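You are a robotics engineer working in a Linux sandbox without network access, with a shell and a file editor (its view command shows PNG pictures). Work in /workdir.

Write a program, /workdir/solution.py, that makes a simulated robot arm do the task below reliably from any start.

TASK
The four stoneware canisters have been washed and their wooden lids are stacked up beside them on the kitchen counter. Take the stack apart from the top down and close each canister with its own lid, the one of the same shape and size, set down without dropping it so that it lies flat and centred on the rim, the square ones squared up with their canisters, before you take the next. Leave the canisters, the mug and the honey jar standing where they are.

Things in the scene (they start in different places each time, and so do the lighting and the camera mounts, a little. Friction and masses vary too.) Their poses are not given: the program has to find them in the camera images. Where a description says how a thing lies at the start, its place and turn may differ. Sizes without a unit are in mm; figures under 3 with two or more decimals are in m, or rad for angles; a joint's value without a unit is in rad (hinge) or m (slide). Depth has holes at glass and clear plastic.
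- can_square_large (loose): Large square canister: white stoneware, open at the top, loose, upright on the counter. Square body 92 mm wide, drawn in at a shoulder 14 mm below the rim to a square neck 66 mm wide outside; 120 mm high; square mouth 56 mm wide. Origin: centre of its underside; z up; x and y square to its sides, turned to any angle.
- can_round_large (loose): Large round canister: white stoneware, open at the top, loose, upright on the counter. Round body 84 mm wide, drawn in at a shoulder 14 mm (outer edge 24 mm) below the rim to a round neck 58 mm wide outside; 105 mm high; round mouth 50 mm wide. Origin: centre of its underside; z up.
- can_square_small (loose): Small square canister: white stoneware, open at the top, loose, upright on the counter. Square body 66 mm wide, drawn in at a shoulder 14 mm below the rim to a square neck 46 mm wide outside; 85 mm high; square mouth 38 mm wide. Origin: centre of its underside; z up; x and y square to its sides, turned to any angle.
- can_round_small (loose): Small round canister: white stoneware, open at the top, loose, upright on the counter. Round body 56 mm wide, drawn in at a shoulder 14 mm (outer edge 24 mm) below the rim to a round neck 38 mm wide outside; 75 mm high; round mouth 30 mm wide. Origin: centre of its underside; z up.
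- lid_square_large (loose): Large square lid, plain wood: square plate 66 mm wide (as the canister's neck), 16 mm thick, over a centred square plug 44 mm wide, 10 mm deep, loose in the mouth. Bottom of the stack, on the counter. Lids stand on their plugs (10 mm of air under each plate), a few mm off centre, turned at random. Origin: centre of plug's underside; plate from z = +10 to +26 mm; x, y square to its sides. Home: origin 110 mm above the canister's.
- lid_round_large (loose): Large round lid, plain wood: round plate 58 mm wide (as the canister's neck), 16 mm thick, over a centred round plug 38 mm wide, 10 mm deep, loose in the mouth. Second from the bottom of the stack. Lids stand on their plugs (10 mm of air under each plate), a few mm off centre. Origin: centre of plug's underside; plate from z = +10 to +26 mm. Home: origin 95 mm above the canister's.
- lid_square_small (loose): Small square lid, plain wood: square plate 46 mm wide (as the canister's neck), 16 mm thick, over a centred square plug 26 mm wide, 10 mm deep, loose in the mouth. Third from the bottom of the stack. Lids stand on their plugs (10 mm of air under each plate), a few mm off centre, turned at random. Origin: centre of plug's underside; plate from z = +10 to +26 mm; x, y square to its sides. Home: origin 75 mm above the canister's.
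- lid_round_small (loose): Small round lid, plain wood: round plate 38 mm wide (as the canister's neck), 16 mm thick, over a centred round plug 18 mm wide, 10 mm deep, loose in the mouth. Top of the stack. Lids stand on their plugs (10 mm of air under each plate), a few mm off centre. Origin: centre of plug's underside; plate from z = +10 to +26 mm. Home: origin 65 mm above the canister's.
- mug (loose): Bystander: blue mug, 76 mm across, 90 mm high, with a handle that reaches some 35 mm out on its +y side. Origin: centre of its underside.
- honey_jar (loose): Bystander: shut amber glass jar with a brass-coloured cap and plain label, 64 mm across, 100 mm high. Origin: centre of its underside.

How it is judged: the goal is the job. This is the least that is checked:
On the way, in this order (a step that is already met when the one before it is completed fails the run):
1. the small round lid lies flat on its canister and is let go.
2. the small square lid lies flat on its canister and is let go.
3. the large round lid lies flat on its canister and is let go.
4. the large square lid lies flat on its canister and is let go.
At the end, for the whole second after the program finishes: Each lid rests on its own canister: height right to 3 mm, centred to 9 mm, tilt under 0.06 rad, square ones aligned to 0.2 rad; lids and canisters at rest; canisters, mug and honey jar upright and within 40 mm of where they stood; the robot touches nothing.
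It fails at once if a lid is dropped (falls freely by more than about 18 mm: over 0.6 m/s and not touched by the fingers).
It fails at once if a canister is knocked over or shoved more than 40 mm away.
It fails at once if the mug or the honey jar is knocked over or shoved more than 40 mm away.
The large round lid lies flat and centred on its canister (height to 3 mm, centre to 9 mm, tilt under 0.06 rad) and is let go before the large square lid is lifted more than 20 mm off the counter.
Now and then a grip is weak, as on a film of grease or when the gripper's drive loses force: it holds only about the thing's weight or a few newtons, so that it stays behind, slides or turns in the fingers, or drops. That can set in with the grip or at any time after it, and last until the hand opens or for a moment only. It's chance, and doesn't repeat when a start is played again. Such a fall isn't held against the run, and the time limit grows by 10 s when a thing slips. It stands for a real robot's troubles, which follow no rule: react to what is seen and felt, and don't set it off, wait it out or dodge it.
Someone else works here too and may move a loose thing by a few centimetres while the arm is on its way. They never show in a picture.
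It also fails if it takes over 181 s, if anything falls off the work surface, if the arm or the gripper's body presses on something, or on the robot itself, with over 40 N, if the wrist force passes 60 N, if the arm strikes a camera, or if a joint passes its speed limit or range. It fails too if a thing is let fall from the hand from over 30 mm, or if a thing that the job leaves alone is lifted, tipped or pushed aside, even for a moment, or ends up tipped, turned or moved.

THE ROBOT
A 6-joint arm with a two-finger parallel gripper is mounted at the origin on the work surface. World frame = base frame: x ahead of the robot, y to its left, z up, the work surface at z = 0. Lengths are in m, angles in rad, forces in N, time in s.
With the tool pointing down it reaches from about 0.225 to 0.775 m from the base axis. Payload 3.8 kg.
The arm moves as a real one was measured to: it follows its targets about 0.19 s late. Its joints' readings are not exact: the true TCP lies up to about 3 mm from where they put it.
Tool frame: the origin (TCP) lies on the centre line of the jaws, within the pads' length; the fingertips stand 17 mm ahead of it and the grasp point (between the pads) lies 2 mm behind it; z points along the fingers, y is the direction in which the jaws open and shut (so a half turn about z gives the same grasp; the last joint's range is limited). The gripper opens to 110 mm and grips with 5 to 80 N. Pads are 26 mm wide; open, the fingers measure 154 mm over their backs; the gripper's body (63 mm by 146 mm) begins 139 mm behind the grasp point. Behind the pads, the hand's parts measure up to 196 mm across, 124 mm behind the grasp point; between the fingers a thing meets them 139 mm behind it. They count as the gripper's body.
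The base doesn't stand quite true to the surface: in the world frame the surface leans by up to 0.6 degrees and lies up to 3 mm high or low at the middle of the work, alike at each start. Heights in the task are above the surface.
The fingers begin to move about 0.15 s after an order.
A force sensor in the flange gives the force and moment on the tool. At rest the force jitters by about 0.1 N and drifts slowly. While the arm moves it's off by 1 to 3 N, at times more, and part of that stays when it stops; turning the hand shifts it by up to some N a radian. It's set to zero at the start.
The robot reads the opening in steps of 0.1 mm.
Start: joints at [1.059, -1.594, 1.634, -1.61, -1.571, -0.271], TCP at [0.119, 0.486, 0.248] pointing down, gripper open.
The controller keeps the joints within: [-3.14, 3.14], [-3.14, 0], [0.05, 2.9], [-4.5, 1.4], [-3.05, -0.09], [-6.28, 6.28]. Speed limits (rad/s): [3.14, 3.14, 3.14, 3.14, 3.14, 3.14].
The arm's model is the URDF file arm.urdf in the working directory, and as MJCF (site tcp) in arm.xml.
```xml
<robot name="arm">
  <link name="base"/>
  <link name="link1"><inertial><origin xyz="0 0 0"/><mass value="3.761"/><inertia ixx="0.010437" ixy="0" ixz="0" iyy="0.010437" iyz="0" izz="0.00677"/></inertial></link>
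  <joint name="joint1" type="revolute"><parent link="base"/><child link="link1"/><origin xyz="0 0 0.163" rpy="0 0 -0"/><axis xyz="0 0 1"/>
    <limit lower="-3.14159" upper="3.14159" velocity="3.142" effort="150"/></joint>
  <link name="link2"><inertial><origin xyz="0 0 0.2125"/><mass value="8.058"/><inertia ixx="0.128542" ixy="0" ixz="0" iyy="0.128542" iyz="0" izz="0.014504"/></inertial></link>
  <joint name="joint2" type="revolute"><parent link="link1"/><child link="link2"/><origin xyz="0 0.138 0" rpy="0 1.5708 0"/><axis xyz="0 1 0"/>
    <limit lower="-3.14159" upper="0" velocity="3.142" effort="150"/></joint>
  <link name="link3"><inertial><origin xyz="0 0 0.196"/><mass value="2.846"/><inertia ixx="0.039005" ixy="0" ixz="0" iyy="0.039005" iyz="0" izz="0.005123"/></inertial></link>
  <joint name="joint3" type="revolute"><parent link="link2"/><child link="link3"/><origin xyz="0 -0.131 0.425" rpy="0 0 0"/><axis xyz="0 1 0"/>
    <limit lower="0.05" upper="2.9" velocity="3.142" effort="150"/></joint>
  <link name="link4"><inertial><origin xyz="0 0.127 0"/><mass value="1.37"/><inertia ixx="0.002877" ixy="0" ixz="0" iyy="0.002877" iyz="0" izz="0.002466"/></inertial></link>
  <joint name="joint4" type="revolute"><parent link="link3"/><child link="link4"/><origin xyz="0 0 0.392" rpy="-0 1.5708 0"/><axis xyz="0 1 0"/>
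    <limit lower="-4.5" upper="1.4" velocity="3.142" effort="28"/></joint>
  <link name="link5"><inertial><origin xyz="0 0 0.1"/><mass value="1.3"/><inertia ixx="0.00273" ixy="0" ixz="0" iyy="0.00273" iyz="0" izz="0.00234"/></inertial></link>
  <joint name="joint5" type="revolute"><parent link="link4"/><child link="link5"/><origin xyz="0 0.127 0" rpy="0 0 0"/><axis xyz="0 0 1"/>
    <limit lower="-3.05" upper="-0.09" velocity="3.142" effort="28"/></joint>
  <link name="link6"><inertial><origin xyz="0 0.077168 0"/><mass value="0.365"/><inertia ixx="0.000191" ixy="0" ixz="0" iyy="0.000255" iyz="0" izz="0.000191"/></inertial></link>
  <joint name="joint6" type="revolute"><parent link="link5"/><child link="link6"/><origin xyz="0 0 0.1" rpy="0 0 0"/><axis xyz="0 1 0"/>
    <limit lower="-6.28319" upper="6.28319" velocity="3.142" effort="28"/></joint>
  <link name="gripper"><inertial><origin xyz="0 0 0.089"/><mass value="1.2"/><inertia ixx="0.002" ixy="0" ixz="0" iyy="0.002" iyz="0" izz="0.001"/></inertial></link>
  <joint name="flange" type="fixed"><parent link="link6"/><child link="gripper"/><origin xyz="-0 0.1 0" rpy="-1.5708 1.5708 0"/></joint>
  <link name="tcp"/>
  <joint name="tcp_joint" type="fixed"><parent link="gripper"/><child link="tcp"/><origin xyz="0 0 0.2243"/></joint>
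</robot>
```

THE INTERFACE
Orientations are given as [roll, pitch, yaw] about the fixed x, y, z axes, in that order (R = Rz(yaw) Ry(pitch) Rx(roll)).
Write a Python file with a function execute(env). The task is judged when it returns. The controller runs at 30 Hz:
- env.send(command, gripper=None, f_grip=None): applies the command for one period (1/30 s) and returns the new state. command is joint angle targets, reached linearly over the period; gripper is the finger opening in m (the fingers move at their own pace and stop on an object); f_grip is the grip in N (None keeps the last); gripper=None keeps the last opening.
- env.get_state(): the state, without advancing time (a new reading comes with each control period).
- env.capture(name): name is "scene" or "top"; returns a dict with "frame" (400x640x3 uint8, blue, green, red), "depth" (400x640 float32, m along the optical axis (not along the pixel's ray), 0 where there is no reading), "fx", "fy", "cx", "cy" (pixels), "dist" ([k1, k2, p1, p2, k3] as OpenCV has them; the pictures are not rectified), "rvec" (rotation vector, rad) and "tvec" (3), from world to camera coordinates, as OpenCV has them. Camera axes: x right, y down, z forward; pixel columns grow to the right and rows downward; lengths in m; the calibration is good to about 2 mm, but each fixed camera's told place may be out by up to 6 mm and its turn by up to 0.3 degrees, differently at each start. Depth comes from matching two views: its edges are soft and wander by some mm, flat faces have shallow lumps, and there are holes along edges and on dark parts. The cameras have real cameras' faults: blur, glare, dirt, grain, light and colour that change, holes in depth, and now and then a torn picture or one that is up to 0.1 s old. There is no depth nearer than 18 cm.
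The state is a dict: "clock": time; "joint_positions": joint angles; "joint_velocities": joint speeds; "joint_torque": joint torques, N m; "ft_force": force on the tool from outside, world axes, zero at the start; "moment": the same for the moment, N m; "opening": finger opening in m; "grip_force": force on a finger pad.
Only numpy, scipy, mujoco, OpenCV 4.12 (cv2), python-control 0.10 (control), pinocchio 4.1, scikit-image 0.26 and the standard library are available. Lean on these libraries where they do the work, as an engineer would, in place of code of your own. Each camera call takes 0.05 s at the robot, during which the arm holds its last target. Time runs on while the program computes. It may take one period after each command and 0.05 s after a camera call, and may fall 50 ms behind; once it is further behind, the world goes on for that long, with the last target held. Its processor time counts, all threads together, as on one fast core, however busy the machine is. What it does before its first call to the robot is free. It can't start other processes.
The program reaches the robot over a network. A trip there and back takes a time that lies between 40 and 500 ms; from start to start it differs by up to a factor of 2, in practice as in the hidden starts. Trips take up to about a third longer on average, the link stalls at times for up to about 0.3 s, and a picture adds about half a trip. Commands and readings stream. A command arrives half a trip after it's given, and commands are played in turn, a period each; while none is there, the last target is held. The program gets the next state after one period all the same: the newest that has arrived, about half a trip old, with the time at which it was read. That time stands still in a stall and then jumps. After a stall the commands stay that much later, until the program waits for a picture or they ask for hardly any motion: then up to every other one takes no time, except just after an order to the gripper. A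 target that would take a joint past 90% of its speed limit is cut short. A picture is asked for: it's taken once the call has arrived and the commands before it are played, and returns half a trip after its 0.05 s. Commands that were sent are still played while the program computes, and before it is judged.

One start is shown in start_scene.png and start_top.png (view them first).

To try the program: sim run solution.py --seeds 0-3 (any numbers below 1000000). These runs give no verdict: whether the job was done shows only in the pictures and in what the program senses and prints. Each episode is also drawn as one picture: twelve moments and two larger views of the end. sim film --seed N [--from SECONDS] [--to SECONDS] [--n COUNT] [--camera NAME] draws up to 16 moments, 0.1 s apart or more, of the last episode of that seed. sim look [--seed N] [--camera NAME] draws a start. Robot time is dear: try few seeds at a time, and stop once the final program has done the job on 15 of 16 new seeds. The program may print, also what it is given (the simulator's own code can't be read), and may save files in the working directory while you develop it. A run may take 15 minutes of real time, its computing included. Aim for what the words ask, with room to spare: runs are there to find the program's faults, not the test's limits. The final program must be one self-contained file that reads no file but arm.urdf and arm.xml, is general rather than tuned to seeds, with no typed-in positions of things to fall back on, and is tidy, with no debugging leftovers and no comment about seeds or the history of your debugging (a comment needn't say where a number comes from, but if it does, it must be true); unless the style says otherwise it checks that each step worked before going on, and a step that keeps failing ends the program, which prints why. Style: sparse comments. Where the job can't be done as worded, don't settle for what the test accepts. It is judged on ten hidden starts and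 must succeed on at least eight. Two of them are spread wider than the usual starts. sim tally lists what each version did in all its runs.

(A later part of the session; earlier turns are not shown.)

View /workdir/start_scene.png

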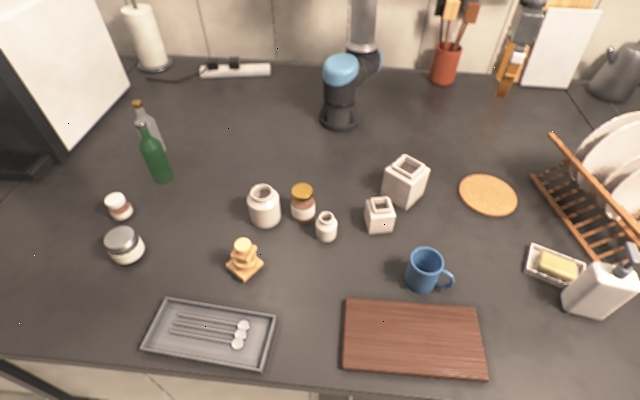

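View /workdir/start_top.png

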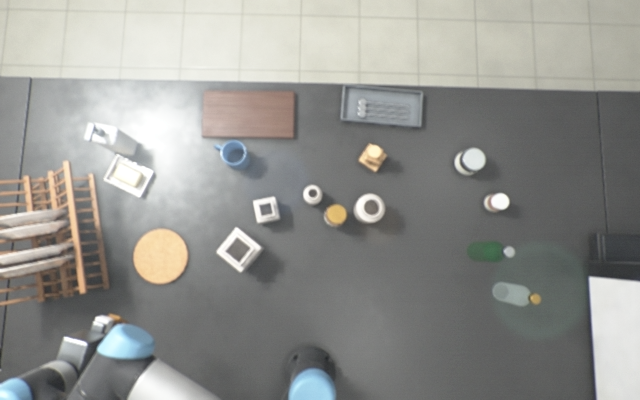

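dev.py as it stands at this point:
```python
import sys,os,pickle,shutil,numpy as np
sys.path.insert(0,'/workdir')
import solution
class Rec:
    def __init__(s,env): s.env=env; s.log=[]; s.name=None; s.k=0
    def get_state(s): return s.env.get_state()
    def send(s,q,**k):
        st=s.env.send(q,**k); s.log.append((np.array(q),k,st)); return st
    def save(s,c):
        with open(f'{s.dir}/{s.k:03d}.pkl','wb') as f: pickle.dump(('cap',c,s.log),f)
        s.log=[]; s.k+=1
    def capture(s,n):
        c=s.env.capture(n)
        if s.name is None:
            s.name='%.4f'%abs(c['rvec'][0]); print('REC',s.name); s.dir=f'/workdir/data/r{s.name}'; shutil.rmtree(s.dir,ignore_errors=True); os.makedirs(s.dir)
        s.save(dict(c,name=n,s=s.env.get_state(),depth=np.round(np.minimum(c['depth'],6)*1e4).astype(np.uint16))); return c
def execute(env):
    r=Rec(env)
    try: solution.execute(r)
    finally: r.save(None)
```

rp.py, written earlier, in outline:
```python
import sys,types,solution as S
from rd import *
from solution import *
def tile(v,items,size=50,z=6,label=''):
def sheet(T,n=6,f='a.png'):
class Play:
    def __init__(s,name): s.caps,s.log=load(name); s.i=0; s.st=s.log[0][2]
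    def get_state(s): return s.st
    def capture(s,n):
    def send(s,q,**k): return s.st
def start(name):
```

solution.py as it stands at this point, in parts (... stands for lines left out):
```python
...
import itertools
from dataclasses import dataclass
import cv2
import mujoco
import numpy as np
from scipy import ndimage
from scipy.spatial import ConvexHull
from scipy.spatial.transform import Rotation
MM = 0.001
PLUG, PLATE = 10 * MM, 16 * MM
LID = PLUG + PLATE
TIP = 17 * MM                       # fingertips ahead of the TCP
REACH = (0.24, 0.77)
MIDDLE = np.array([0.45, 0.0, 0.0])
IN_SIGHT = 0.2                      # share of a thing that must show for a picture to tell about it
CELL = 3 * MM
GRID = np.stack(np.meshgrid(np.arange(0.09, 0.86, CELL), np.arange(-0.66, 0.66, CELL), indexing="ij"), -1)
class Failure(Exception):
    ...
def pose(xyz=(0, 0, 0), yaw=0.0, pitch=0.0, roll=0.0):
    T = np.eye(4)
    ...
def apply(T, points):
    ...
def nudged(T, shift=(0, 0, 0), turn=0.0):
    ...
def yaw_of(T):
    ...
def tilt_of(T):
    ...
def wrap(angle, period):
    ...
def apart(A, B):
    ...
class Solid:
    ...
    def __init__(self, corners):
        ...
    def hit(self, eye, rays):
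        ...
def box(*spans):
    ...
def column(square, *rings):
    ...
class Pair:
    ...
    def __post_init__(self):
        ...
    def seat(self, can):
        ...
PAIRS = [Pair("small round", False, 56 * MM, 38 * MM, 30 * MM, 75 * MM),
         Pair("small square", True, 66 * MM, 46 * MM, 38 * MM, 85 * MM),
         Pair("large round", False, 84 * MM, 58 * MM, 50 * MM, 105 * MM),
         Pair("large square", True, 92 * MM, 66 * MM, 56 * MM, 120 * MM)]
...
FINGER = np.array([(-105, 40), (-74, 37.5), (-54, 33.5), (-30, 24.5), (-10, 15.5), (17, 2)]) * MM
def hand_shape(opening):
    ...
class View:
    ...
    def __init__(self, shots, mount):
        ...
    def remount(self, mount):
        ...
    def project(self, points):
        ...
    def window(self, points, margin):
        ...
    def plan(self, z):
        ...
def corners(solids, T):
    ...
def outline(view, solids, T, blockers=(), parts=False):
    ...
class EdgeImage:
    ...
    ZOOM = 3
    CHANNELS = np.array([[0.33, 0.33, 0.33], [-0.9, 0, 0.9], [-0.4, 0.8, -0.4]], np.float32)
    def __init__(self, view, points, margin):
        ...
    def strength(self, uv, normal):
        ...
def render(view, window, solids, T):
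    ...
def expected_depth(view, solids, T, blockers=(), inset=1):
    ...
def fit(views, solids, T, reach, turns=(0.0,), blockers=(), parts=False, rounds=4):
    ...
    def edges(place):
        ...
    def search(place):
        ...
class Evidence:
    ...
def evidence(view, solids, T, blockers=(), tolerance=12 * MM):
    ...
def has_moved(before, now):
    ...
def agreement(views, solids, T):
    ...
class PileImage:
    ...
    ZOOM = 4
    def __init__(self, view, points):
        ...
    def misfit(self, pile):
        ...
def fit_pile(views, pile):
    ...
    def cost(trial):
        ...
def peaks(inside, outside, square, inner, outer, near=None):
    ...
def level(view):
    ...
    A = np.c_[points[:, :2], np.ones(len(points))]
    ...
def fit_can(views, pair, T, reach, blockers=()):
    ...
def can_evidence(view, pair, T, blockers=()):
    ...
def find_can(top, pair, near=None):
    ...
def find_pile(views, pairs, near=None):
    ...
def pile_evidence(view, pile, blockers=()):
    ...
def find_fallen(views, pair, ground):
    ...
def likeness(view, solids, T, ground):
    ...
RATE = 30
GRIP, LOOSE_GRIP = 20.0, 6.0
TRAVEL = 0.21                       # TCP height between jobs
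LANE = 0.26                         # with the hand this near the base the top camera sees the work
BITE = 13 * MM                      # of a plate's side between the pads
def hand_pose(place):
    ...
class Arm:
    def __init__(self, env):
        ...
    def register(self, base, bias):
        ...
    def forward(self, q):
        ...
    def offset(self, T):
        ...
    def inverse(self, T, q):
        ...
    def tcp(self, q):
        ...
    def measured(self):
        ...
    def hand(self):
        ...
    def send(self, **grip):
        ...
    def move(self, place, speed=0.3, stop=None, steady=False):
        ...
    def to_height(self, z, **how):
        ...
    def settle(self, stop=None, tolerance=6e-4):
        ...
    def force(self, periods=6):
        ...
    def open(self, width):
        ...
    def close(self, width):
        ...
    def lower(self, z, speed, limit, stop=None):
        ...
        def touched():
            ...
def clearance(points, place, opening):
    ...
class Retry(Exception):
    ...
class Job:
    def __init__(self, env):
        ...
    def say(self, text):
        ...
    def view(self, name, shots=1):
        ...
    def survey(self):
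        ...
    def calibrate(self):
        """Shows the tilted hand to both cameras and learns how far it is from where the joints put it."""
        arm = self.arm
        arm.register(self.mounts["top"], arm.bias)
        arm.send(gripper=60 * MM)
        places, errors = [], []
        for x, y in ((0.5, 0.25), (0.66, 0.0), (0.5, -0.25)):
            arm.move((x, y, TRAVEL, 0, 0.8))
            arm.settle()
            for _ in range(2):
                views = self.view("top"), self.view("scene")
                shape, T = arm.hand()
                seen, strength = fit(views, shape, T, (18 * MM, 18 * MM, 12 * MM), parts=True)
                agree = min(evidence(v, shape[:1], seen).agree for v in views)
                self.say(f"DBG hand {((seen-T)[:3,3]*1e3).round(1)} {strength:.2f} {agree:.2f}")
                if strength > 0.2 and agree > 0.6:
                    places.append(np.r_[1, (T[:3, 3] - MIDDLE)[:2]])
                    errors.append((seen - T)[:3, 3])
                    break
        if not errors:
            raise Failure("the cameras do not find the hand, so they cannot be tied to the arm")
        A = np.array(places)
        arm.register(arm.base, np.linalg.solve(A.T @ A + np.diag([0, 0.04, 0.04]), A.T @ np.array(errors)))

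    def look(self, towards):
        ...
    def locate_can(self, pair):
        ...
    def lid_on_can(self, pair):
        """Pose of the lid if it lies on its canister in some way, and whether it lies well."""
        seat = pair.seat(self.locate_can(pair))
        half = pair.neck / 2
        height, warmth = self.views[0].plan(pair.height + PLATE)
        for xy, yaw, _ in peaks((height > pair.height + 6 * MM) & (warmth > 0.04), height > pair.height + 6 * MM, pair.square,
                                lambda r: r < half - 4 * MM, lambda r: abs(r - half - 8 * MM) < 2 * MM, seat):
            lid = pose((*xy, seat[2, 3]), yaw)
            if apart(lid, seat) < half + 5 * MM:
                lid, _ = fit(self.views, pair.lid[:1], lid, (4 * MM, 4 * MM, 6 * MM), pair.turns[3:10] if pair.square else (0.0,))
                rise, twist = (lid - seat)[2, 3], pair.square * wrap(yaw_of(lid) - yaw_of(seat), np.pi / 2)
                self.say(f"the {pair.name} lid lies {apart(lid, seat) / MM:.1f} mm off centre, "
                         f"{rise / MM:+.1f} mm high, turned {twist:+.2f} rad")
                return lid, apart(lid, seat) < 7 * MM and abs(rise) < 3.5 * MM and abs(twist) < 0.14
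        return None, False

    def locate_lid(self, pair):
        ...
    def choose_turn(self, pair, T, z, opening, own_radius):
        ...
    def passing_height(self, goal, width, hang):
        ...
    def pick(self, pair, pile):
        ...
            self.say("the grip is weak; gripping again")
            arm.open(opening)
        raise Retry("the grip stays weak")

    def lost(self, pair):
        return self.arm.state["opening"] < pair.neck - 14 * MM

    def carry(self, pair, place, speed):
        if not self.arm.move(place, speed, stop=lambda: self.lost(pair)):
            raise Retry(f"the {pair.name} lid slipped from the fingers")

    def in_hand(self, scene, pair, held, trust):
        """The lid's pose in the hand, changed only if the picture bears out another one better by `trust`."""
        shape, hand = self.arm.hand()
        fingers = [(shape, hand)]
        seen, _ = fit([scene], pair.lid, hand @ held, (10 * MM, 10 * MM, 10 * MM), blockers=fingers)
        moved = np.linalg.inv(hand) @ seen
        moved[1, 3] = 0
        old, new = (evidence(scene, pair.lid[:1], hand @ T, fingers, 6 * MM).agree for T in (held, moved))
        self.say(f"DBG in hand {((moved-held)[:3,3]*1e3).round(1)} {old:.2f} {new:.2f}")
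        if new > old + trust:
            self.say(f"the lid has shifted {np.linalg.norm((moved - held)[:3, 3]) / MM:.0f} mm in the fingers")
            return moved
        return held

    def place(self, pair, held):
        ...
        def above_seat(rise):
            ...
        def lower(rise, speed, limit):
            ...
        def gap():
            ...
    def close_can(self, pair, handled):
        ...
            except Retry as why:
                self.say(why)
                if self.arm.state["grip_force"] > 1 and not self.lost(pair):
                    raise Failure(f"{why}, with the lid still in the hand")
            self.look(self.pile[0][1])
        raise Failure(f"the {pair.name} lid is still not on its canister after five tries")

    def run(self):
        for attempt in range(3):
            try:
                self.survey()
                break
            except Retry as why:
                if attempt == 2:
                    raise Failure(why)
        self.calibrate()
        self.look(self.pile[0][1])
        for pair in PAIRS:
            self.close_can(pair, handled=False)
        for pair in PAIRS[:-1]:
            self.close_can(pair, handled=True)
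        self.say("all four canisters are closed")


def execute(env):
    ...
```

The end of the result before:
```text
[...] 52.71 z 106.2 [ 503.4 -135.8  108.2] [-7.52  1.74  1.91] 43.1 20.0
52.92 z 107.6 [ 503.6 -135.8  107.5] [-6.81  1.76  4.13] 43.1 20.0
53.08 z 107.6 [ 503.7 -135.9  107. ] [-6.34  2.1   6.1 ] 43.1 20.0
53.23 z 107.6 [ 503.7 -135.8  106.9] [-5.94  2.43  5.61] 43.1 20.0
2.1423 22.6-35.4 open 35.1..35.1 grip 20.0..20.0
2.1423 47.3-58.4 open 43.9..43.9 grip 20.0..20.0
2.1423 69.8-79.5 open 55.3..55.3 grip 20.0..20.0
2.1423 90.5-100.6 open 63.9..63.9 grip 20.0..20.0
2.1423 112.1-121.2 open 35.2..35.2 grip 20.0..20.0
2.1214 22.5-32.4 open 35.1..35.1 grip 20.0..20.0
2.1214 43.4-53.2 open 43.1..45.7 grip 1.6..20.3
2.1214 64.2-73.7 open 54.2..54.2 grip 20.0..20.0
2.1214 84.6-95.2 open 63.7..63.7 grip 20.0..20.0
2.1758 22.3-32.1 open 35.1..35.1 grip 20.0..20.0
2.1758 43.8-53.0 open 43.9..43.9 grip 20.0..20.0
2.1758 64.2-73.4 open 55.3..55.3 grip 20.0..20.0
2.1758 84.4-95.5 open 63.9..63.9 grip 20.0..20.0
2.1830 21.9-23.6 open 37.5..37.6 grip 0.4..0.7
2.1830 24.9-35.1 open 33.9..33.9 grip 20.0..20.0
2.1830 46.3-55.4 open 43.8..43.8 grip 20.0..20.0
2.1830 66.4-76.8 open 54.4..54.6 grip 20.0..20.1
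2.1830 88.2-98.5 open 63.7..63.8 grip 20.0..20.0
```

```bash
cd /workdir; python - <<'E'
s=open('solution.py').read()
a=s.index('    def in_hand'); b=s.index('    def run(self)')
s=s[:a]+'''    def misalignment(self, scene, pair, lid, can, reach):
        """How much farther the lid is from the canister in the picture than in these poses, level."""
        hand = self.arm.hand()
        seen_lid, _ = fit([scene], pair.lid, lid, (reach, reach, 0), blockers=[hand])
        seen_can = fit_can([scene], pair, can, 4 * MM, [hand, (pair.lid, seen_lid)])
        return np.clip((seen_lid - lid - seen_can + can)[:3, 3], -reach - MM, reach + MM) * (1, 1, 0)

    def place(self, pair, held):
        """Carries the held lid to its canister, lowers it until it rests there, and lets go."""
        arm, misses, trim = self.arm, 0, np.zeros(3)
        gripped, release = arm.state["opening"], pair.neck + 12 * MM

        def above_seat(rise):
            offset = hand_pose((0, 0, 0, turn, 0))[:3, :3] @ held[:3, 3]
            return np.array([*(pair.seat(can)[:3, 3] - offset - trim + (0, 0, rise)), turn, 0])

        def lower(rise, limit):
            """Creeps down and returns how far above the reckoned seat the hand has stopped."""
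            arm.lower(above_seat(rise)[2], 0.004, limit, stop=lambda: self.lost(pair))
            self.check_held(pair)
            return arm.place[2] - above_seat(0)[2]

        for _ in range(5):
            can, turn = self.cans[pair.name], 0.0
            turn, room = self.choose_turn(pair, can, above_seat(0)[2], release, pair.radius + 12 * MM)
            self.say(f"DBG place {can[:2,3].round(3)} turn {turn:.2f} room {room*1e3:.0f}")
            if room < 0:
                raise Failure(f"there is no room for the hand at the {pair.name} canister")
            hover = above_seat(PLUG + 15 * MM)
            if np.linalg.norm(hover[:2] - arm.place[:2]) > 20 * MM:
                z = max(self.passing_height(hover, pair.neck, LID - BITE), arm.place[2] + 25 * MM)
                self.carry(pair, [*arm.place[:2], z, *arm.place[3:]], 0.08)
                self.carry(pair, [*hover[:2], z, turn, 0], 0.2)
            self.carry(pair, hover, 0.08)
            arm.settle()
            scene = self.view("scene", 2)
            self.check_held(pair)
            lid = arm.measured() @ held
            if has_moved(can_evidence(self.views[1], pair, can), can_evidence(scene, pair, can, [arm.hand(), (pair.lid, lid)])):
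                self.say(f"the {pair.name} canister has been moved")
                self.look(can)
                self.check_held(pair)
                self.locate_can(pair)
                continue
            # One camera cannot tell a lid that has slid down from one that is off centre.
            if abs(arm.state["opening"] - gripped) > 0.5 * MM:
                self.say("the lid has shifted in the fingers")
            elif not misses:
                trim = 0.4 * self.misalignment(scene, pair, lid, can, 4 * MM)
            self.carry(pair, above_seat(PLUG + 4 * MM), 0.03)
            arm.settle()
            gap = lower(-3.5 * MM, 2.5)
            self.say(f"DBG trim {(trim*1e3).round(1)} touch {gap*1e3:.1f} grip {arm.state['grip_force']:.1f}")
            if gap > 2.5 * MM:
                # A loose grip lets a lid that has turned in the fingers come flat on the rim.
                arm.send(f_grip=LOOSE_GRIP)
                gap = lower(-MM, 4)
                self.say(f"DBG touch2 {gap*1e3:.1f}")
            if gap > 7.5 * MM and misses < 2:
                scene = self.view("scene", 2)
                seated = pose(pair.seat(can)[:3, 3], turn)
                perched = nudged(seated, (0, 0, PLUG))
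                high, low = (evidence(scene, pair.lid[:1], T, [arm.hand()], 6 * MM).agree for T in (perched, seated))
                self.say(f"DBG perched {high:.2f} seated {low:.2f}")
                if high >= low:
                    self.say("the plug has missed the mouth")
                    trim, misses = trim + self.misalignment(scene, pair, perched, can, 10 * MM), misses + 1
                    arm.send(f_grip=GRIP)
                    self.carry(pair, arm.place + (0, 0, 8 * MM, 0, 0), 0.02)
                    continue
            arm.open(release)
            arm.to_height(arm.place[2] + 25 * MM, speed=0.06)
            return
        raise Failure(f"the {pair.name} lid cannot be brought to its canister")

    def close_can(self, pair, handled):
        """Works on one lid until it is seen to lie well on its canister."""
        allowed = 8.5 * MM if handled else 6 * MM
        for attempt in range(6):
            try:
                self.locate_can(pair)
                lid, offset = self.lid_on_can(pair) if handled else (None, np.inf)
                if offset < allowed:
                    return
                if attempt == 5:
                    break
                held = self.pick(pair, self.locate_lid(pair) if lid is None else [(pair, lid)])
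                handled, allowed = True, allowed if lid is None else 8.5 * MM
                self.place(pair, held)
            except Retry as why:
                self.say(why)
                if self.arm.state["grip_force"] > 1 and not self.lost(pair):
                    raise Failure(f"{why}, with the lid still in the hand")
            self.look(self.pile[0][1])
        raise Failure(f"the {pair.name} lid is still not on its canister after five tries")

'''+s[b:]
s=s.replace('''        if not self.arm.move(place, speed, stop=lambda: self.lost(pair)):
            raise Retry(f"the {pair.name} lid slipped from the fingers")
''','''        self.arm.move(place, speed, stop=lambda: self.lost(pair))
        self.check_held(pair)
''')
s=s.replace('''    def carry(self''','''    def check_held(self, pair):
        if self.lost(pair):
            raise Retry(f"the {pair.name} lid slipped from the fingers")

    def carry(self''')
s=s.replace('''"""Pose of the lid if it lies on its canister in some way, and whether it lies well."""''','''"""Pose of the lid if it is on its canister at all, and how far off centre; inf unless it lies flat and square."""''')
s=s.replace('''return lid, apart(lid, seat) < 7 * MM and abs(rise) < 3.5 * MM and abs(twist) < 0.14
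        return None, False''','''return lid, apart(lid, seat) if rise < 2.5 * MM and abs(twist) < 0.15 else np.inf
        return None, np.inf''')
s=s.replace("((0.5, 0.25), (0.66, 0.0), (0.5, -0.25))","((0.48, 0.27), (0.67, 0.0), (0.5, -0.26))")
open('solution.py','w').write(s)
E
cat > go.sh <<'E'
sim run ${2:-dev.py} --seeds $1 | sed 's/np.float..//g' > last.txt; cat last.txt >> all.txt
grep -v -E 'DBG (shifts|hand|width.*grip 20|moved\? [01].[0-9]+ 0.9. -> [01].[0-9]+ 0.9)|printed|drawn' last.txt | sed 's/ (forces smoothed.*limit)//'
E
bash go.sh 4-11
```

```text
seed 4: ran (110.97 s, 4.08 s of it while the program computed)
  peaks: {'wrist_N': 21.84, 'joint_speed': 0.4}
    REC 2.1480
      17.1 s  DBG pick [ 0.363 -0.286  0.078] turn 0.44 room 103 open 64
    DBG moved? 0.98 0.93 -> 0.98 0.88
      23.6 s  DBG place [ 0.51  -0.024] turn 0.16 room 84
      33.1 s  DBG trim [-0.8  0.6  0. ] touch 0.1 grip 20.0
      38.6 s  the small round lid lies 1.2 mm off centre, +0.5 mm high, turned +0.00 rad
      38.6 s  DBG pick [ 0.363 -0.283  0.052] turn 0.52 room 52 open 72
      45.1 s  DBG place [ 0.638 -0.156] turn -0.12 room 91
      54.7 s  DBG trim [-1.3 -0.2 -0. ] touch 0.2 grip 20.0
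      60.3 s  the small square lid lies 1.9 mm off centre, -0.9 mm high, turned +0.04 rad
      60.3 s  DBG pick [ 0.362 -0.281  0.026] turn 0.44 room 63 open 84
      67.0 s  DBG width 56.2 grip 4.9
      67.0 s  the grip is weak; gripping again
      68.8 s  DBG place [ 0.496 -0.194] turn 0.41 room 110
      78.3 s  DBG trim [-1.4  0.4 -0. ] touch -0.0 grip 20.0
      83.5 s  the large round lid lies 2.9 mm off centre, -1.0 mm high, turned +0.00 rad
      83.5 s  DBG pick [ 0.363 -0.282  0.   ] turn 0.29 room 56 open 92
      90.2 s  DBG width 65.8 grip 1.4
      90.2 s  the grip is weak; gripping again
      91.9 s  DBG place [0.608 0.129] turn 0.56 room 273
     103.5 s  DBG trim [-0.8 -0.6 -0. ] touch 0.2 grip 20.0
     109.1 s  the large square lid lies 1.0 mm off centre, -0.2 mm high, turned +0.01 rad
     109.1 s  the small round lid lies 1.2 mm off centre, -0.2 mm high, turned -0.00 rad
     109.1 s  the small square lid lies 1.6 mm off centre, -1.3 mm high, turned -0.01 rad
     109.1 s  the large round lid lies 4.0 mm off centre, -1.0 mm high, turned +0.00 rad
     109.1 s  all four canisters are closed
seed 5: ran (112.15 s, 3.96 s of it while the program computed)
  peaks: {'wrist_N': 19.96, 'joint_speed': 0.49}
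    REC 2.1431
      19.0 s  DBG pick [ 0.428 -0.211  0.078] turn 0.36 room 132 open 64
      25.8 s  DBG place [ 0.388 -0.366] turn 0.52 room 90
      35.4 s  DBG trim [-1.2 -0.3  0. ] touch -0.4 grip 20.0
      41.0 s  the small round lid lies 0.6 mm off centre, -1.1 mm high, turned +0.00 rad
      41.0 s  DBG pick [ 0.429 -0.211  0.052] turn 0.00 room 81 open 72
      48.1 s  DBG place [ 0.567 -0.237] turn 0.00 room 136
      57.1 s  DBG trim [-0.6  0.8 -0. ] touch -0.3 grip 20.0
      62.9 s  the small square lid lies 2.7 mm off centre, -0.2 mm high, turned -0.00 rad
      62.9 s  DBG pick [ 0.427 -0.21   0.026] turn 0.36 room 71 open 84
      70.0 s  DBG place [ 0.517 -0.02 ] turn 0.12 room 27
      79.8 s  DBG trim [-0.7 -0.6  0. ] touch 0.1 grip 20.0
      85.5 s  the large round lid lies 1.5 mm off centre, +0.2 mm high, turned +0.00 rad
      85.5 s  DBG pick [ 0.424 -0.211  0.   ] turn 0.82 room 47 open 92
      92.7 s  DBG place [0.58  0.094] turn -0.19 room 46
     104.2 s  DBG trim [-0.3 -0.2  0. ] touch 0.1 grip 20.0
     110.2 s  the large square lid lies 0.5 mm off centre, -0.0 mm high, turned +0.02 rad
     110.2 s  the small round lid lies 2.1 mm off centre, -2.0 mm high, turned +0.00 rad
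     110.2 s  the small square lid lies 3.1 mm off centre, +0.1 mm high, turned -0.01 rad
     110.2 s  the large round lid lies 0.7 mm off centre, +0.3 mm high, turned +0.00 rad
     110.2 s  all four canisters are closed
seed 6: ran (113.77 s, 3.69 s of it while the program computed)
  peaks: {'wrist_N': 16.21, 'joint_speed': 0.4}
    REC 2.1724
      17.3 s  DBG pick [0.527 0.094 0.078] turn -0.07 room 98 open 64
      24.0 s  DBG place [0.483 0.395] turn -0.51 room 37
    DBG moved? 0.66 0.81 -> 0.70 0.81
      33.6 s  DBG trim [-0.4 -0.4 -0. ] touch 0.3 grip 20.0
      39.1 s  the small round lid lies 0.3 mm off centre, -0.5 mm high, turned -0.00 rad
      39.1 s  DBG pick [0.527 0.093 0.052] turn 0.16 room 64 open 72
      47.4 s  DBG width 45.9 grip 0.9
      47.4 s  the grip is weak; gripping again
      49.4 s  DBG place [ 0.532 -0.065] turn 0.35 room 110
      58.2 s  DBG trim [ 0.2 -0.4  0. ] touch -0.4 grip 20.0
      63.4 s  the small square lid lies 1.9 mm off centre, -0.5 mm high, turned +0.01 rad
      63.4 s  DBG pick [0.527 0.094 0.026] turn -0.07 room 54 open 84
    DBG moved? 0.98 0.90 -> 0.97 0.88
      70.3 s  DBG place [ 0.573 -0.402] turn 0.70 room 155
      81.4 s  DBG trim [-1.  -1.1  0. ] touch -1.1 grip 20.0
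      87.0 s  the large round lid lies 2.8 mm off centre, -1.2 mm high, turned -0.00 rad
      87.0 s  DBG pick [0.525 0.094 0.   ] turn -0.26 room 48 open 92
      94.2 s  DBG width 65.4 grip 4.8
      94.2 s  the grip is weak; gripping again
      96.0 s  DBG place [0.563 0.302] turn 0.35 room 210
     101.0 s  the lid has shifted in the fingers
     105.0 s  DBG trim [0. 0. 0.] touch 5.0 grip 20.0
     107.0 s  DBG touch2 4.1
     111.9 s  the large square lid lies 1.8 mm off centre, -0.5 mm high, turned +0.02 rad
     111.9 s  the small round lid lies 0.9 mm off centre, -0.4 mm high, turned -0.00 rad
     111.9 s  the small square lid lies 2.4 mm off centre, +0.1 mm high, turned -0.00 rad
     111.9 s  the large round lid lies 3.7 mm off centre, -1.7 mm high, turned +0.00 rad
     111.9 s  all four canisters are closed
seed 7: ran (111.91 s, 4.22 s of it while the program computed)
  peaks: {'wrist_N': 18.16, 'joint_speed': 0.53}
    REC 2.1661
      18.7 s  DBG pick [0.498 0.071 0.078] turn -0.05 room 102 open 64
      25.8 s  DBG place [0.583 0.126] turn -0.16 room 42
      35.1 s  DBG trim [ 0.6 -0.9  0. ] touch -0.3 grip 20.0
      40.7 s  the small round lid lies 1.9 mm off centre, +0.3 mm high, turned -0.00 rad
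      40.7 s  DBG pick [0.497 0.074 0.052] turn -0.26 room 32 open 72
      48.0 s  DBG place [ 0.541 -0.038] turn 0.84 room 68
      57.4 s  DBG trim [ 0.4 -0.8  0. ] touch -0.2 grip 20.0
      63.0 s  the small square lid lies 1.8 mm off centre, +0.2 mm high, turned -0.00 rad
      63.0 s  DBG pick [0.499 0.077 0.026] turn -0.06 room 23 open 84
      70.2 s  DBG place [ 0.644 -0.244] turn 0.55 room 135
      80.8 s  DBG trim [-0.1 -1.8  0. ] touch -0.5 grip 20.0
      86.6 s  the large round lid lies 1.0 mm off centre, -0.6 mm high, turned +0.00 rad
      86.6 s  DBG pick [0.497 0.079 0.   ] turn 0.71 room 11 open 92
      93.7 s  DBG place [0.559 0.272] turn -0.67 room 279
     104.5 s  DBG trim [ 0.9  0.  -0. ] touch -0.1 grip 20.0
     110.0 s  the large square lid lies 1.0 mm off centre, -0.7 mm high, turned -0.06 rad
     110.0 s  the small round lid lies 2.3 mm off centre, +0.1 mm high, turned -0.00 rad
     110.0 s  the small square lid lies 1.4 mm off centre, +0.6 mm high, turned -0.05 rad
     110.0 s  the large round lid lies 1.4 mm off centre, -0.6 mm high, turned -0.00 rad
     110.0 s  all four canisters are closed
seed 8: ran (105.6 s, 3.98 s of it while the program computed)
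  peaks: {'wrist_N': 16.32, 'joint_speed': 0.65}
    REC 2.1963
      16.0 s  DBG pick [ 0.651 -0.112  0.078] turn 0.33 room 119 open 64
      23.1 s  DBG place [0.491 0.182] turn -0.20 room 69
      32.6 s  DBG trim [-0.4  0.7  0. ] touch -0.4 grip 20.0
      37.7 s  the small round lid lies 0.9 mm off centre, +0.1 mm high, turned -0.00 rad
      37.7 s  DBG pick [ 0.652 -0.115  0.052] turn 0.52 room 61 open 72
      44.7 s  DBG place [0.594 0.121] turn -0.07 room 77
      53.7 s  DBG trim [-1.5  0.2  0. ] touch -0.4 grip 20.0
      59.0 s  the small square lid lies 0.6 mm off centre, +0.6 mm high, turned +0.01 rad
      59.0 s  DBG pick [ 0.651 -0.116  0.026] turn 0.34 room 49 open 84
      66.0 s  DBG place [ 0.506 -0.21 ] turn 0.39 room 29
      74.9 s  DBG trim [-1.5 -0.8  0. ] touch 0.1 grip 20.0
      79.7 s  the large round lid lies 1.6 mm off centre, +0.7 mm high, turned -0.00 rad
      79.7 s  DBG pick [ 0.65  -0.114  0.   ] turn 0.06 room 38 open 92
    DBG moved? 1.00 1.00 -> 1.00 0.98
      86.7 s  DBG place [0.532 0.389] turn -1.08 room 176
      98.4 s  DBG trim [-0.7  0.1  0. ] touch -0.7 grip 20.0
     103.7 s  the large square lid lies 1.3 mm off centre, +0.0 mm high, turned +0.01 rad
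     103.7 s  the small round lid lies 1.6 mm off centre, +1.6 mm high, turned -0.00 rad
     103.7 s  the small square lid lies 1.1 mm off centre, +1.0 mm high, turned +0.02 rad
     103.7 s  the large round lid lies 1.7 mm off centre, +0.5 mm high, turned -0.00 rad
     103.7 s  all four canisters are closed
seed 9: ran (80.06 s, 4.13 s of it while the program computed)
  peaks: {'wrist_N': 15.74, 'joint_speed': 0.4}
    REC 2.1165
      18.1 s  DBG pick [0.625 0.025 0.078] turn 0.09 room 168 open 64
    DBG moved? 0.67 0.67 -> 0.68 0.64
      25.6 s  the fingers closed to 53 mm on the small round lid
      30.3 s  DBG pick [0.625 0.025 0.078] turn 0.09 room 166 open 64
    DBG moved? 0.67 0.70 -> 0.68 0.69
      38.1 s  the fingers closed to 53 mm on the small round lid
      42.8 s  DBG pick [0.625 0.018 0.078] turn 0.11 room 166 open 64
    DBG moved? 0.68 0.70 -> 0.68 0.69
      49.1 s  the fingers touched something on the way down
      53.6 s  DBG pick [0.627 0.019 0.078] turn 0.10 room 167 open 64
    DBG moved? 0.67 0.69 -> 0.66 0.70
      61.5 s  the fingers closed to 53 mm on the small round lid
      66.2 s  DBG pick [0.626 0.019 0.078] turn 0.10 room 166 open 64
    DBG moved? 0.64 0.70 -> 0.67 0.70
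      73.9 s  the fingers closed to 53 mm on the small round lid
    stopped: the small round lid is still not on its canister after five tries
seed 10: ran (108.74 s, 4.12 s of it while the program computed)
  peaks: {'wrist_N': 17.36, 'joint_speed': 0.49}
    REC 2.1997
      17.5 s  DBG pick [ 0.526 -0.012  0.078] turn 0.13 room 57 open 64
      24.3 s  DBG place [ 0.492 -0.371] turn 0.61 room 94
      34.6 s  DBG trim [ 0.4  0.1 -0. ] touch -0.1 grip 20.0
      40.2 s  the small round lid lies 1.5 mm off centre, +0.1 mm high, turned +0.00 rad
      40.2 s  DBG pick [ 0.525 -0.013  0.052] turn -0.49 room 54 open 72
      47.1 s  DBG place [0.569 0.16 ] turn -0.14 room 55
      56.4 s  DBG trim [ 0.4 -0.7 -0. ] touch -0.2 grip 20.0
      61.9 s  the small square lid lies 1.8 mm off centre, +0.6 mm high, turned -0.02 rad
      61.9 s  DBG pick [ 0.526 -0.013  0.026] turn 0.13 room 38 open 84
      68.9 s  DBG place [0.445 0.429] turn -0.51 room 161
      79.3 s  DBG trim [-0.9  0.5 -0. ] touch -0.4 grip 20.0
      84.9 s  the large round lid lies 2.6 mm off centre, -1.0 mm high, turned -0.00 rad
      84.9 s  DBG pick [ 0.522 -0.013  0.   ] turn -0.49 room 35 open 92
      91.8 s  DBG place [ 0.503 -0.173] turn 0.15 room 314
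     101.6 s  DBG trim [-0.5  0.5 -0. ] touch 0.1 grip 20.0
     106.9 s  the large square lid lies 2.6 mm off centre, -0.2 mm high, turned -0.05 rad
     106.9 s  the small round lid lies 0.4 mm off centre, -0.1 mm high, turned +0.00 rad
     106.9 s  the small square lid lies 1.6 mm off centre, -0.6 mm high, turned -0.01 rad
     106.9 s  the large round lid lies 2.2 mm off centre, -1.4 mm high, turned -0.00 rad
     106.9 s  all four canisters are closed
seed 11: ran (109.28 s, 4.16 s of it while the program computed)
  peaks: {'wrist_N': 17.37, 'joint_speed': 0.58}
    REC 2.1349
      16.4 s  DBG pick [ 0.412 -0.379  0.078] turn 0.59 room 69 open 64
      23.2 s  DBG place [0.368 0.377] turn -0.39 room 156
      35.0 s  DBG trim [-1.  -0.8 -0. ] touch -0.3 grip 20.0
      40.8 s  the small round lid lies 1.0 mm off centre, +1.5 mm high, turned +0.00 rad
      40.8 s  the small square canister is 4 mm from where it was
      40.8 s  DBG pick [ 0.409 -0.379  0.052] turn 1.15 room 67 open 72
      47.6 s  DBG place [ 0.649 -0.096] turn -0.40 room 74
      57.6 s  DBG trim [-1.5  1.   0. ] touch 0.6 grip 20.0
      62.9 s  the small square lid lies 2.3 mm off centre, -0.5 mm high, turned +0.04 rad
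      62.9 s  DBG pick [ 0.41  -0.382  0.026] turn 0.59 room 49 open 84
    DBG moved? 0.99 0.97 -> 0.98 0.89
      69.6 s  DBG place [0.561 0.144] turn -0.12 room 106
      80.9 s  DBG trim [-1.1 -0.1 -0. ] touch 0.3 grip 20.0
      86.3 s  the large round lid lies 1.5 mm off centre, -0.8 mm high, turned +0.00 rad
      86.3 s  DBG pick [ 0.406 -0.38   0.   ] turn 0.32 room 24 open 92
      93.0 s  DBG place [ 0.488 -0.164] turn 0.96 room 192
     102.6 s  DBG trim [-0.3 -0.6  0. ] touch 0.3 grip 20.0
     107.4 s  the large square lid lies 0.3 mm off centre, -0.7 mm high, turned -0.02 rad
     107.4 s  the small round lid lies 1.1 mm off centre, +0.8 mm high, turned +0.00 rad
     107.4 s  the small square lid lies 1.2 mm off centre, -0.3 mm high, turned +0.03 rad
     107.4 s  the large round lid lies 1.9 mm off centre, -1.2 mm high, turned +0.00 rad
     107.4 s  all four canisters are closed
8 run
```

```bash
cd /workdir; cat > t10.py <<'E'
from rp import *
e=Play('2.1165'); j=Job(e); j.survey(); V=j.views
cv2.imwrite('a.png',cv2.resize(np.hstack([V[0].frame[60:330,140:520],V[1].frame[80:350,140:520]]),None,fx=2.4,fy=2.4,interpolation=cv2.INTER_CUBIC))
import os
for n in sorted(os.listdir('data')):
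  if n[0]!='r': continue
  e=Play(n[1:]); j=Job(e); j.say=lambda t:0; j.survey(); V=j.views
  pairs=PAIRS[::-1]; z, half = len(pairs) * LID, pairs[-1].neck / 2
  height, warmth = V[0].plan(z)
  for xy,yaw,score in peaks((abs(height - z) < 12 * MM) & (warmth > 0.04), height > z - 13 * MM, False,lambda r: r < half - 4 * MM, lambda r: abs(r - half - 8 * MM) < 2 * MM):
    pile = fit_pile(V, [(p, pose((*xy, i * LID), yaw)) for i, p in enumerate(pairs)])
    print(n,xy,'%.2f %.2f'%(score,agreement(V,pairs[-1].lid[:1],pile[-1][1])),[np.array(list(pile_evidence(v,pile).__dict__.values())) for v in V])
E
python t10.py
```

View /workdir/a.png

```text
   2.8 s  DBG shifts [[-10.6, -3.8], [-14.5, 1.6], [-9.4, 3.4], [-11.7, -3.2]]
r2.1165 [0.62 0.02] 0.86 0.97 [array([0.71, 0.62, 0.19]), array([0.7 , 0.67, 0.29])]
r2.1214 [0.37 0.23] 0.90 0.80 [array([1.  , 0.83, 0.16]), array([1.  , 0.95, 0.18])]
r2.1214 [ 0.6  -0.16] 0.58 0.96 [array([0.71, 0.5 , 0.29]), array([0.7 , 0.71, 0.27])]
r2.1349 [ 0.41 -0.38] 0.96 0.85 [array([1.  , 0.93, 0.09]), array([0.99, 0.92, 0.22])]
r2.1349 [0.42 0.15] 0.76 0.95 [array([0.77, 0.55, 0.12]), array([0.69, 0.7 , 0.25])]
r2.1349 [ 0.44 -0.17] 0.42 0.59 [array([0.72, 0.45, 0.03]), array([ 0.51,  0.18, -0.01])]
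r2.1423 [0.34 0.34] 0.98 0.84 [array([0.99, 0.83, 0.16]), array([0.99, 0.91, 0.19])]
r2.1423 [ 0.68 -0.19] 0.67 0.97 [array([0.72, 0.58, 0.28]), array([0.74, 0.63, 0.24])]
r2.1423 [ 0.65 -0.16] 0.36 0.98 [array([0.71, 0.66, 0.29]), array([0.73, 0.59, 0.23])]
r2.1431 [ 0.43 -0.21] 0.95 0.86 [array([0.99, 0.85, 0.16]), array([1.  , 0.95, 0.18])]
r2.1431 [0.54 0.08] 0.70 0.71 [array([0.82, 0.34, 0.04]), array([ 0.5 ,  0.3 , -0.01])]
r2.1431 [0.62 0.24] 0.66 0.98 [array([0.74, 0.57, 0.26]), array([0.68, 0.66, 0.13])]
r2.1480 [ 0.36 -0.28] 0.94 0.75 [array([0.97, 0.82, 0.22]), array([0.97, 0.9 , 0.17])]
r2.1480 [0.44 0.32] 0.71 0.99 [array([0.74, 0.65, 0.32]), array([0.67, 0.7 , 0.21])]
r2.1661 [0.49 0.07] 0.99 0.89 [array([1.  , 0.89, 0.2 ]), array([0.99, 0.96, 0.21])]
r2.1661 [ 0.46 -0.28] 0.63 0.93 [array([0.71, 0.59, 0.31]), array([0.68, 0.72, 0.17])]
r2.1724 [0.52 0.09] 0.95 0.88 [array([1.  , 0.85, 0.18]), array([0.99, 0.93, 0.16])]
r2.1724 [0.67 0.02] 0.73 0.98 [array([0.76, 0.6 , 0.31]), array([0.7 , 0.69, 0.1 ])]
r2.1758 [ 0.53 -0.07] 0.99 0.92 [array([1.  , 0.98, 0.19]), array([0.99, 0.94, 0.18])]
r2.1758 [0.49 0.31] 0.66 0.96 [array([0.73, 0.56, 0.15]), array([0.36, 0.6 , 0.31])]
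r2.1830 [0.43 0.  ] 0.95 0.90 [array([0.99, 0.81, 0.17]), array([1.  , 0.95, 0.14])]
r2.1830 [0.42 0.28] 0.64 0.97 [array([0.76, 0.55, 0.26]), array([0.69, 0.7 , 0.2 ])]
r2.1963 [ 0.65 -0.11] 0.99 0.94 [array([1.  , 0.94, 0.19]), array([1.  , 0.91, 0.16])]
r2.1963 [ 0.44 -0.12] 0.83 0.97 [array([0.78, 0.58, 0.33]), array([0.67, 0.76, 0.06])]
r2.1997 [ 0.52 -0.01] 0.99 0.95 [array([1.  , 0.94, 0.19]), array([1.  , 0.91, 0.19])]
r2.1997 [0.65 0.24] 0.66 0.94 [array([0.74, 0.5 , 0.26]), array([0.69, 0.76, 0.03])]
[ WARN:0@1.367] global loadsave.cpp:1063 imwrite_ Unsupported depth image for selected encoder is fallbacked to CV_8U.
```

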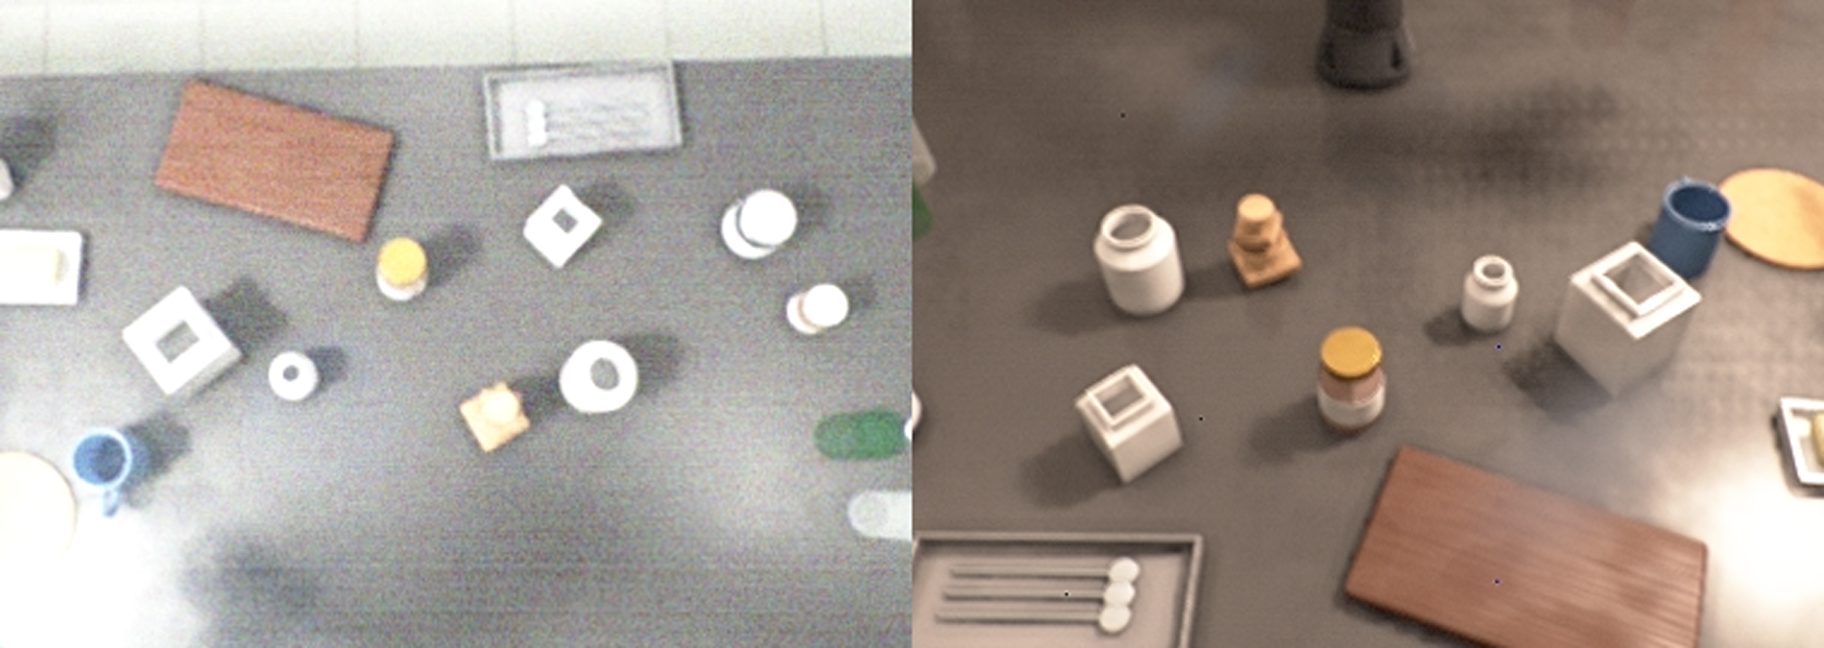

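```bash
cd /workdir; cat > t11.py <<'E'
from rp import *
import os
rows=[]
for n in sorted(os.listdir('data')):
  if n[0]!='r': continue
  caps,log=load(n[1:]); tops=[c for c in caps if c['name']=='top']
  A=View(tops[:3],np.eye(4)); B=View(tops[-2:],np.eye(4))
  d=cv2.GaussianBlur(((B.cloud[...,2]-A.cloud[...,2])*(A.depth>0)*(B.depth>0)).astype(np.float32),(0,0),1)
  im=np.clip(B.frame*.6,0,255).astype(np.uint8); im[d>.025]=(0,255,0); im[d<-.025]=(0,0,255); im[ndimage.binary_opening((A.depth==0),iterations=2)]=(255,0,255)
  im[ndimage.binary_opening((B.depth==0)&(A.depth>0),iterations=2)]=(255,255,0)
  im=im[80:330,100:560].copy(); cv2.putText(im,n,(3,14),0,.5,(0,255,255),1); rows.append(im)
sheet(rows,4)
E
python t11.py
```

View /workdir/a.png

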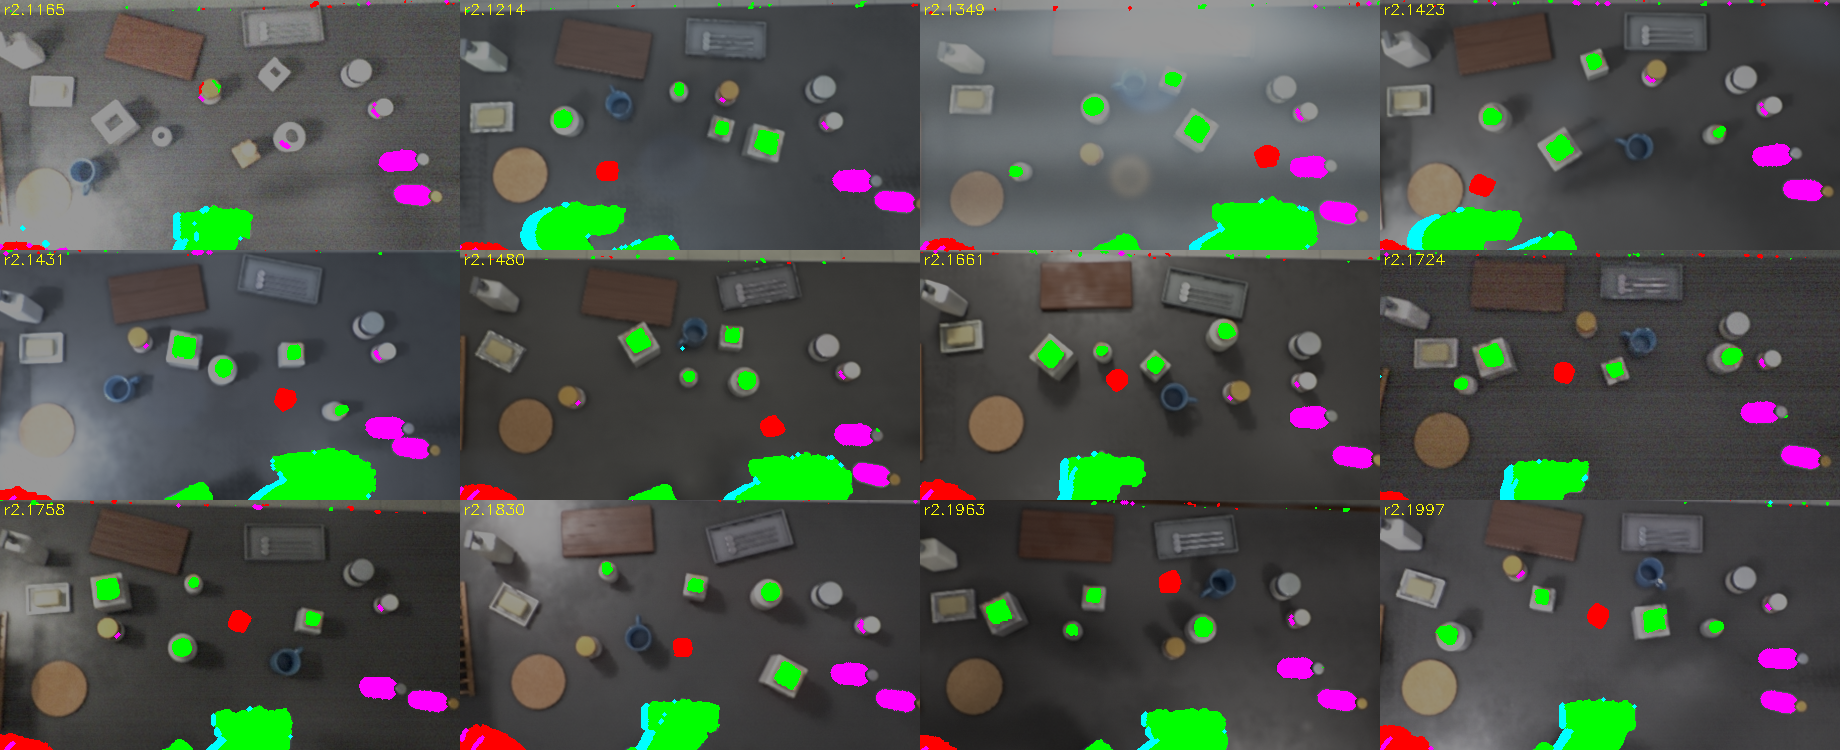

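```bash
cd /workdir; cat > drop.py <<'E'
import mujoco,numpy as np,collections
from scipy.spatial.transform import Rotation as R
rng=np.random.default_rng(0)
for ref in('0.005 1','0.01 0.6'):
 for name,sq,n,p in(('sr',0,.019,.009),('ss',1,.023,.013),('lr',0,.029,.019),('ls',1,.033,.022)):
  g=lambda r,h,z:f'<geom type="{"box" if sq else "cylinder"}" size="{r} {r if sq else ""} {h}" pos="0 0 {z}" density="650"/>'
  m=mujoco.MjModel.from_xml_string(f'<mujoco><option timestep="0.002" cone="elliptic"/><default><geom solref="{ref}" friction=".6 .005 .0002" condim="6"/></default><worldbody><geom type="plane" size="1 1 1"/><body><freejoint/>{g(n,.008,.018)}{g(p,.005,.005)}</body></worldbody></mujoco>')
  out=[]
  for h,v in((.03,.1),(.12,.1),(.12,.3)):
   c=collections.Counter()
   for i in range(60):
    d=mujoco.MjData(m); d.qpos[2]=h; d.qpos[3:]=R.from_euler('xz',[rng.normal()*.15,rng.uniform(0,6)]).as_quat(scalar_first=True); d.qvel[0]=v*rng.uniform(.3,1); d.qvel[3:5]=rng.normal(size=2)*2
    mujoco.mj_step(m,d,1200); c[int(round(np.degrees(np.arccos(np.clip(d.xmat[1,8],-1,1)))/45)*45)]+=1
   out.append(dict(sorted(c.items())))
  print(ref,name,out)
E
python drop.py
```

```text
0.005 1 sr [{0: 45, 45: 15}, {0: 27, 45: 18, 90: 15}, {0: 16, 45: 29, 90: 12, 180: 3}]
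0.005 1 ss [{0: 60}, {0: 49, 45: 6, 90: 5}, {0: 50, 45: 4, 90: 4, 180: 2}]
0.005 1 lr [{0: 60}, {0: 60}, {0: 54, 180: 6}]
0.005 1 ls [{0: 60}, {0: 60}, {0: 60}]
0.01 0.6 sr [{0: 49, 45: 11}, {0: 19, 45: 19, 90: 13, 180: 9}, {0: 8, 45: 30, 90: 14, 180: 8}]
0.01 0.6 ss [{0: 60}, {0: 48, 45: 3, 90: 9}, {0: 48, 45: 5, 90: 3, 180: 4}]
0.01 0.6 lr [{0: 60}, {0: 60}, {0: 56, 45: 1, 90: 1, 180: 2}]
0.01 0.6 ls [{0: 60}, {0: 60}, {0: 60}]
```

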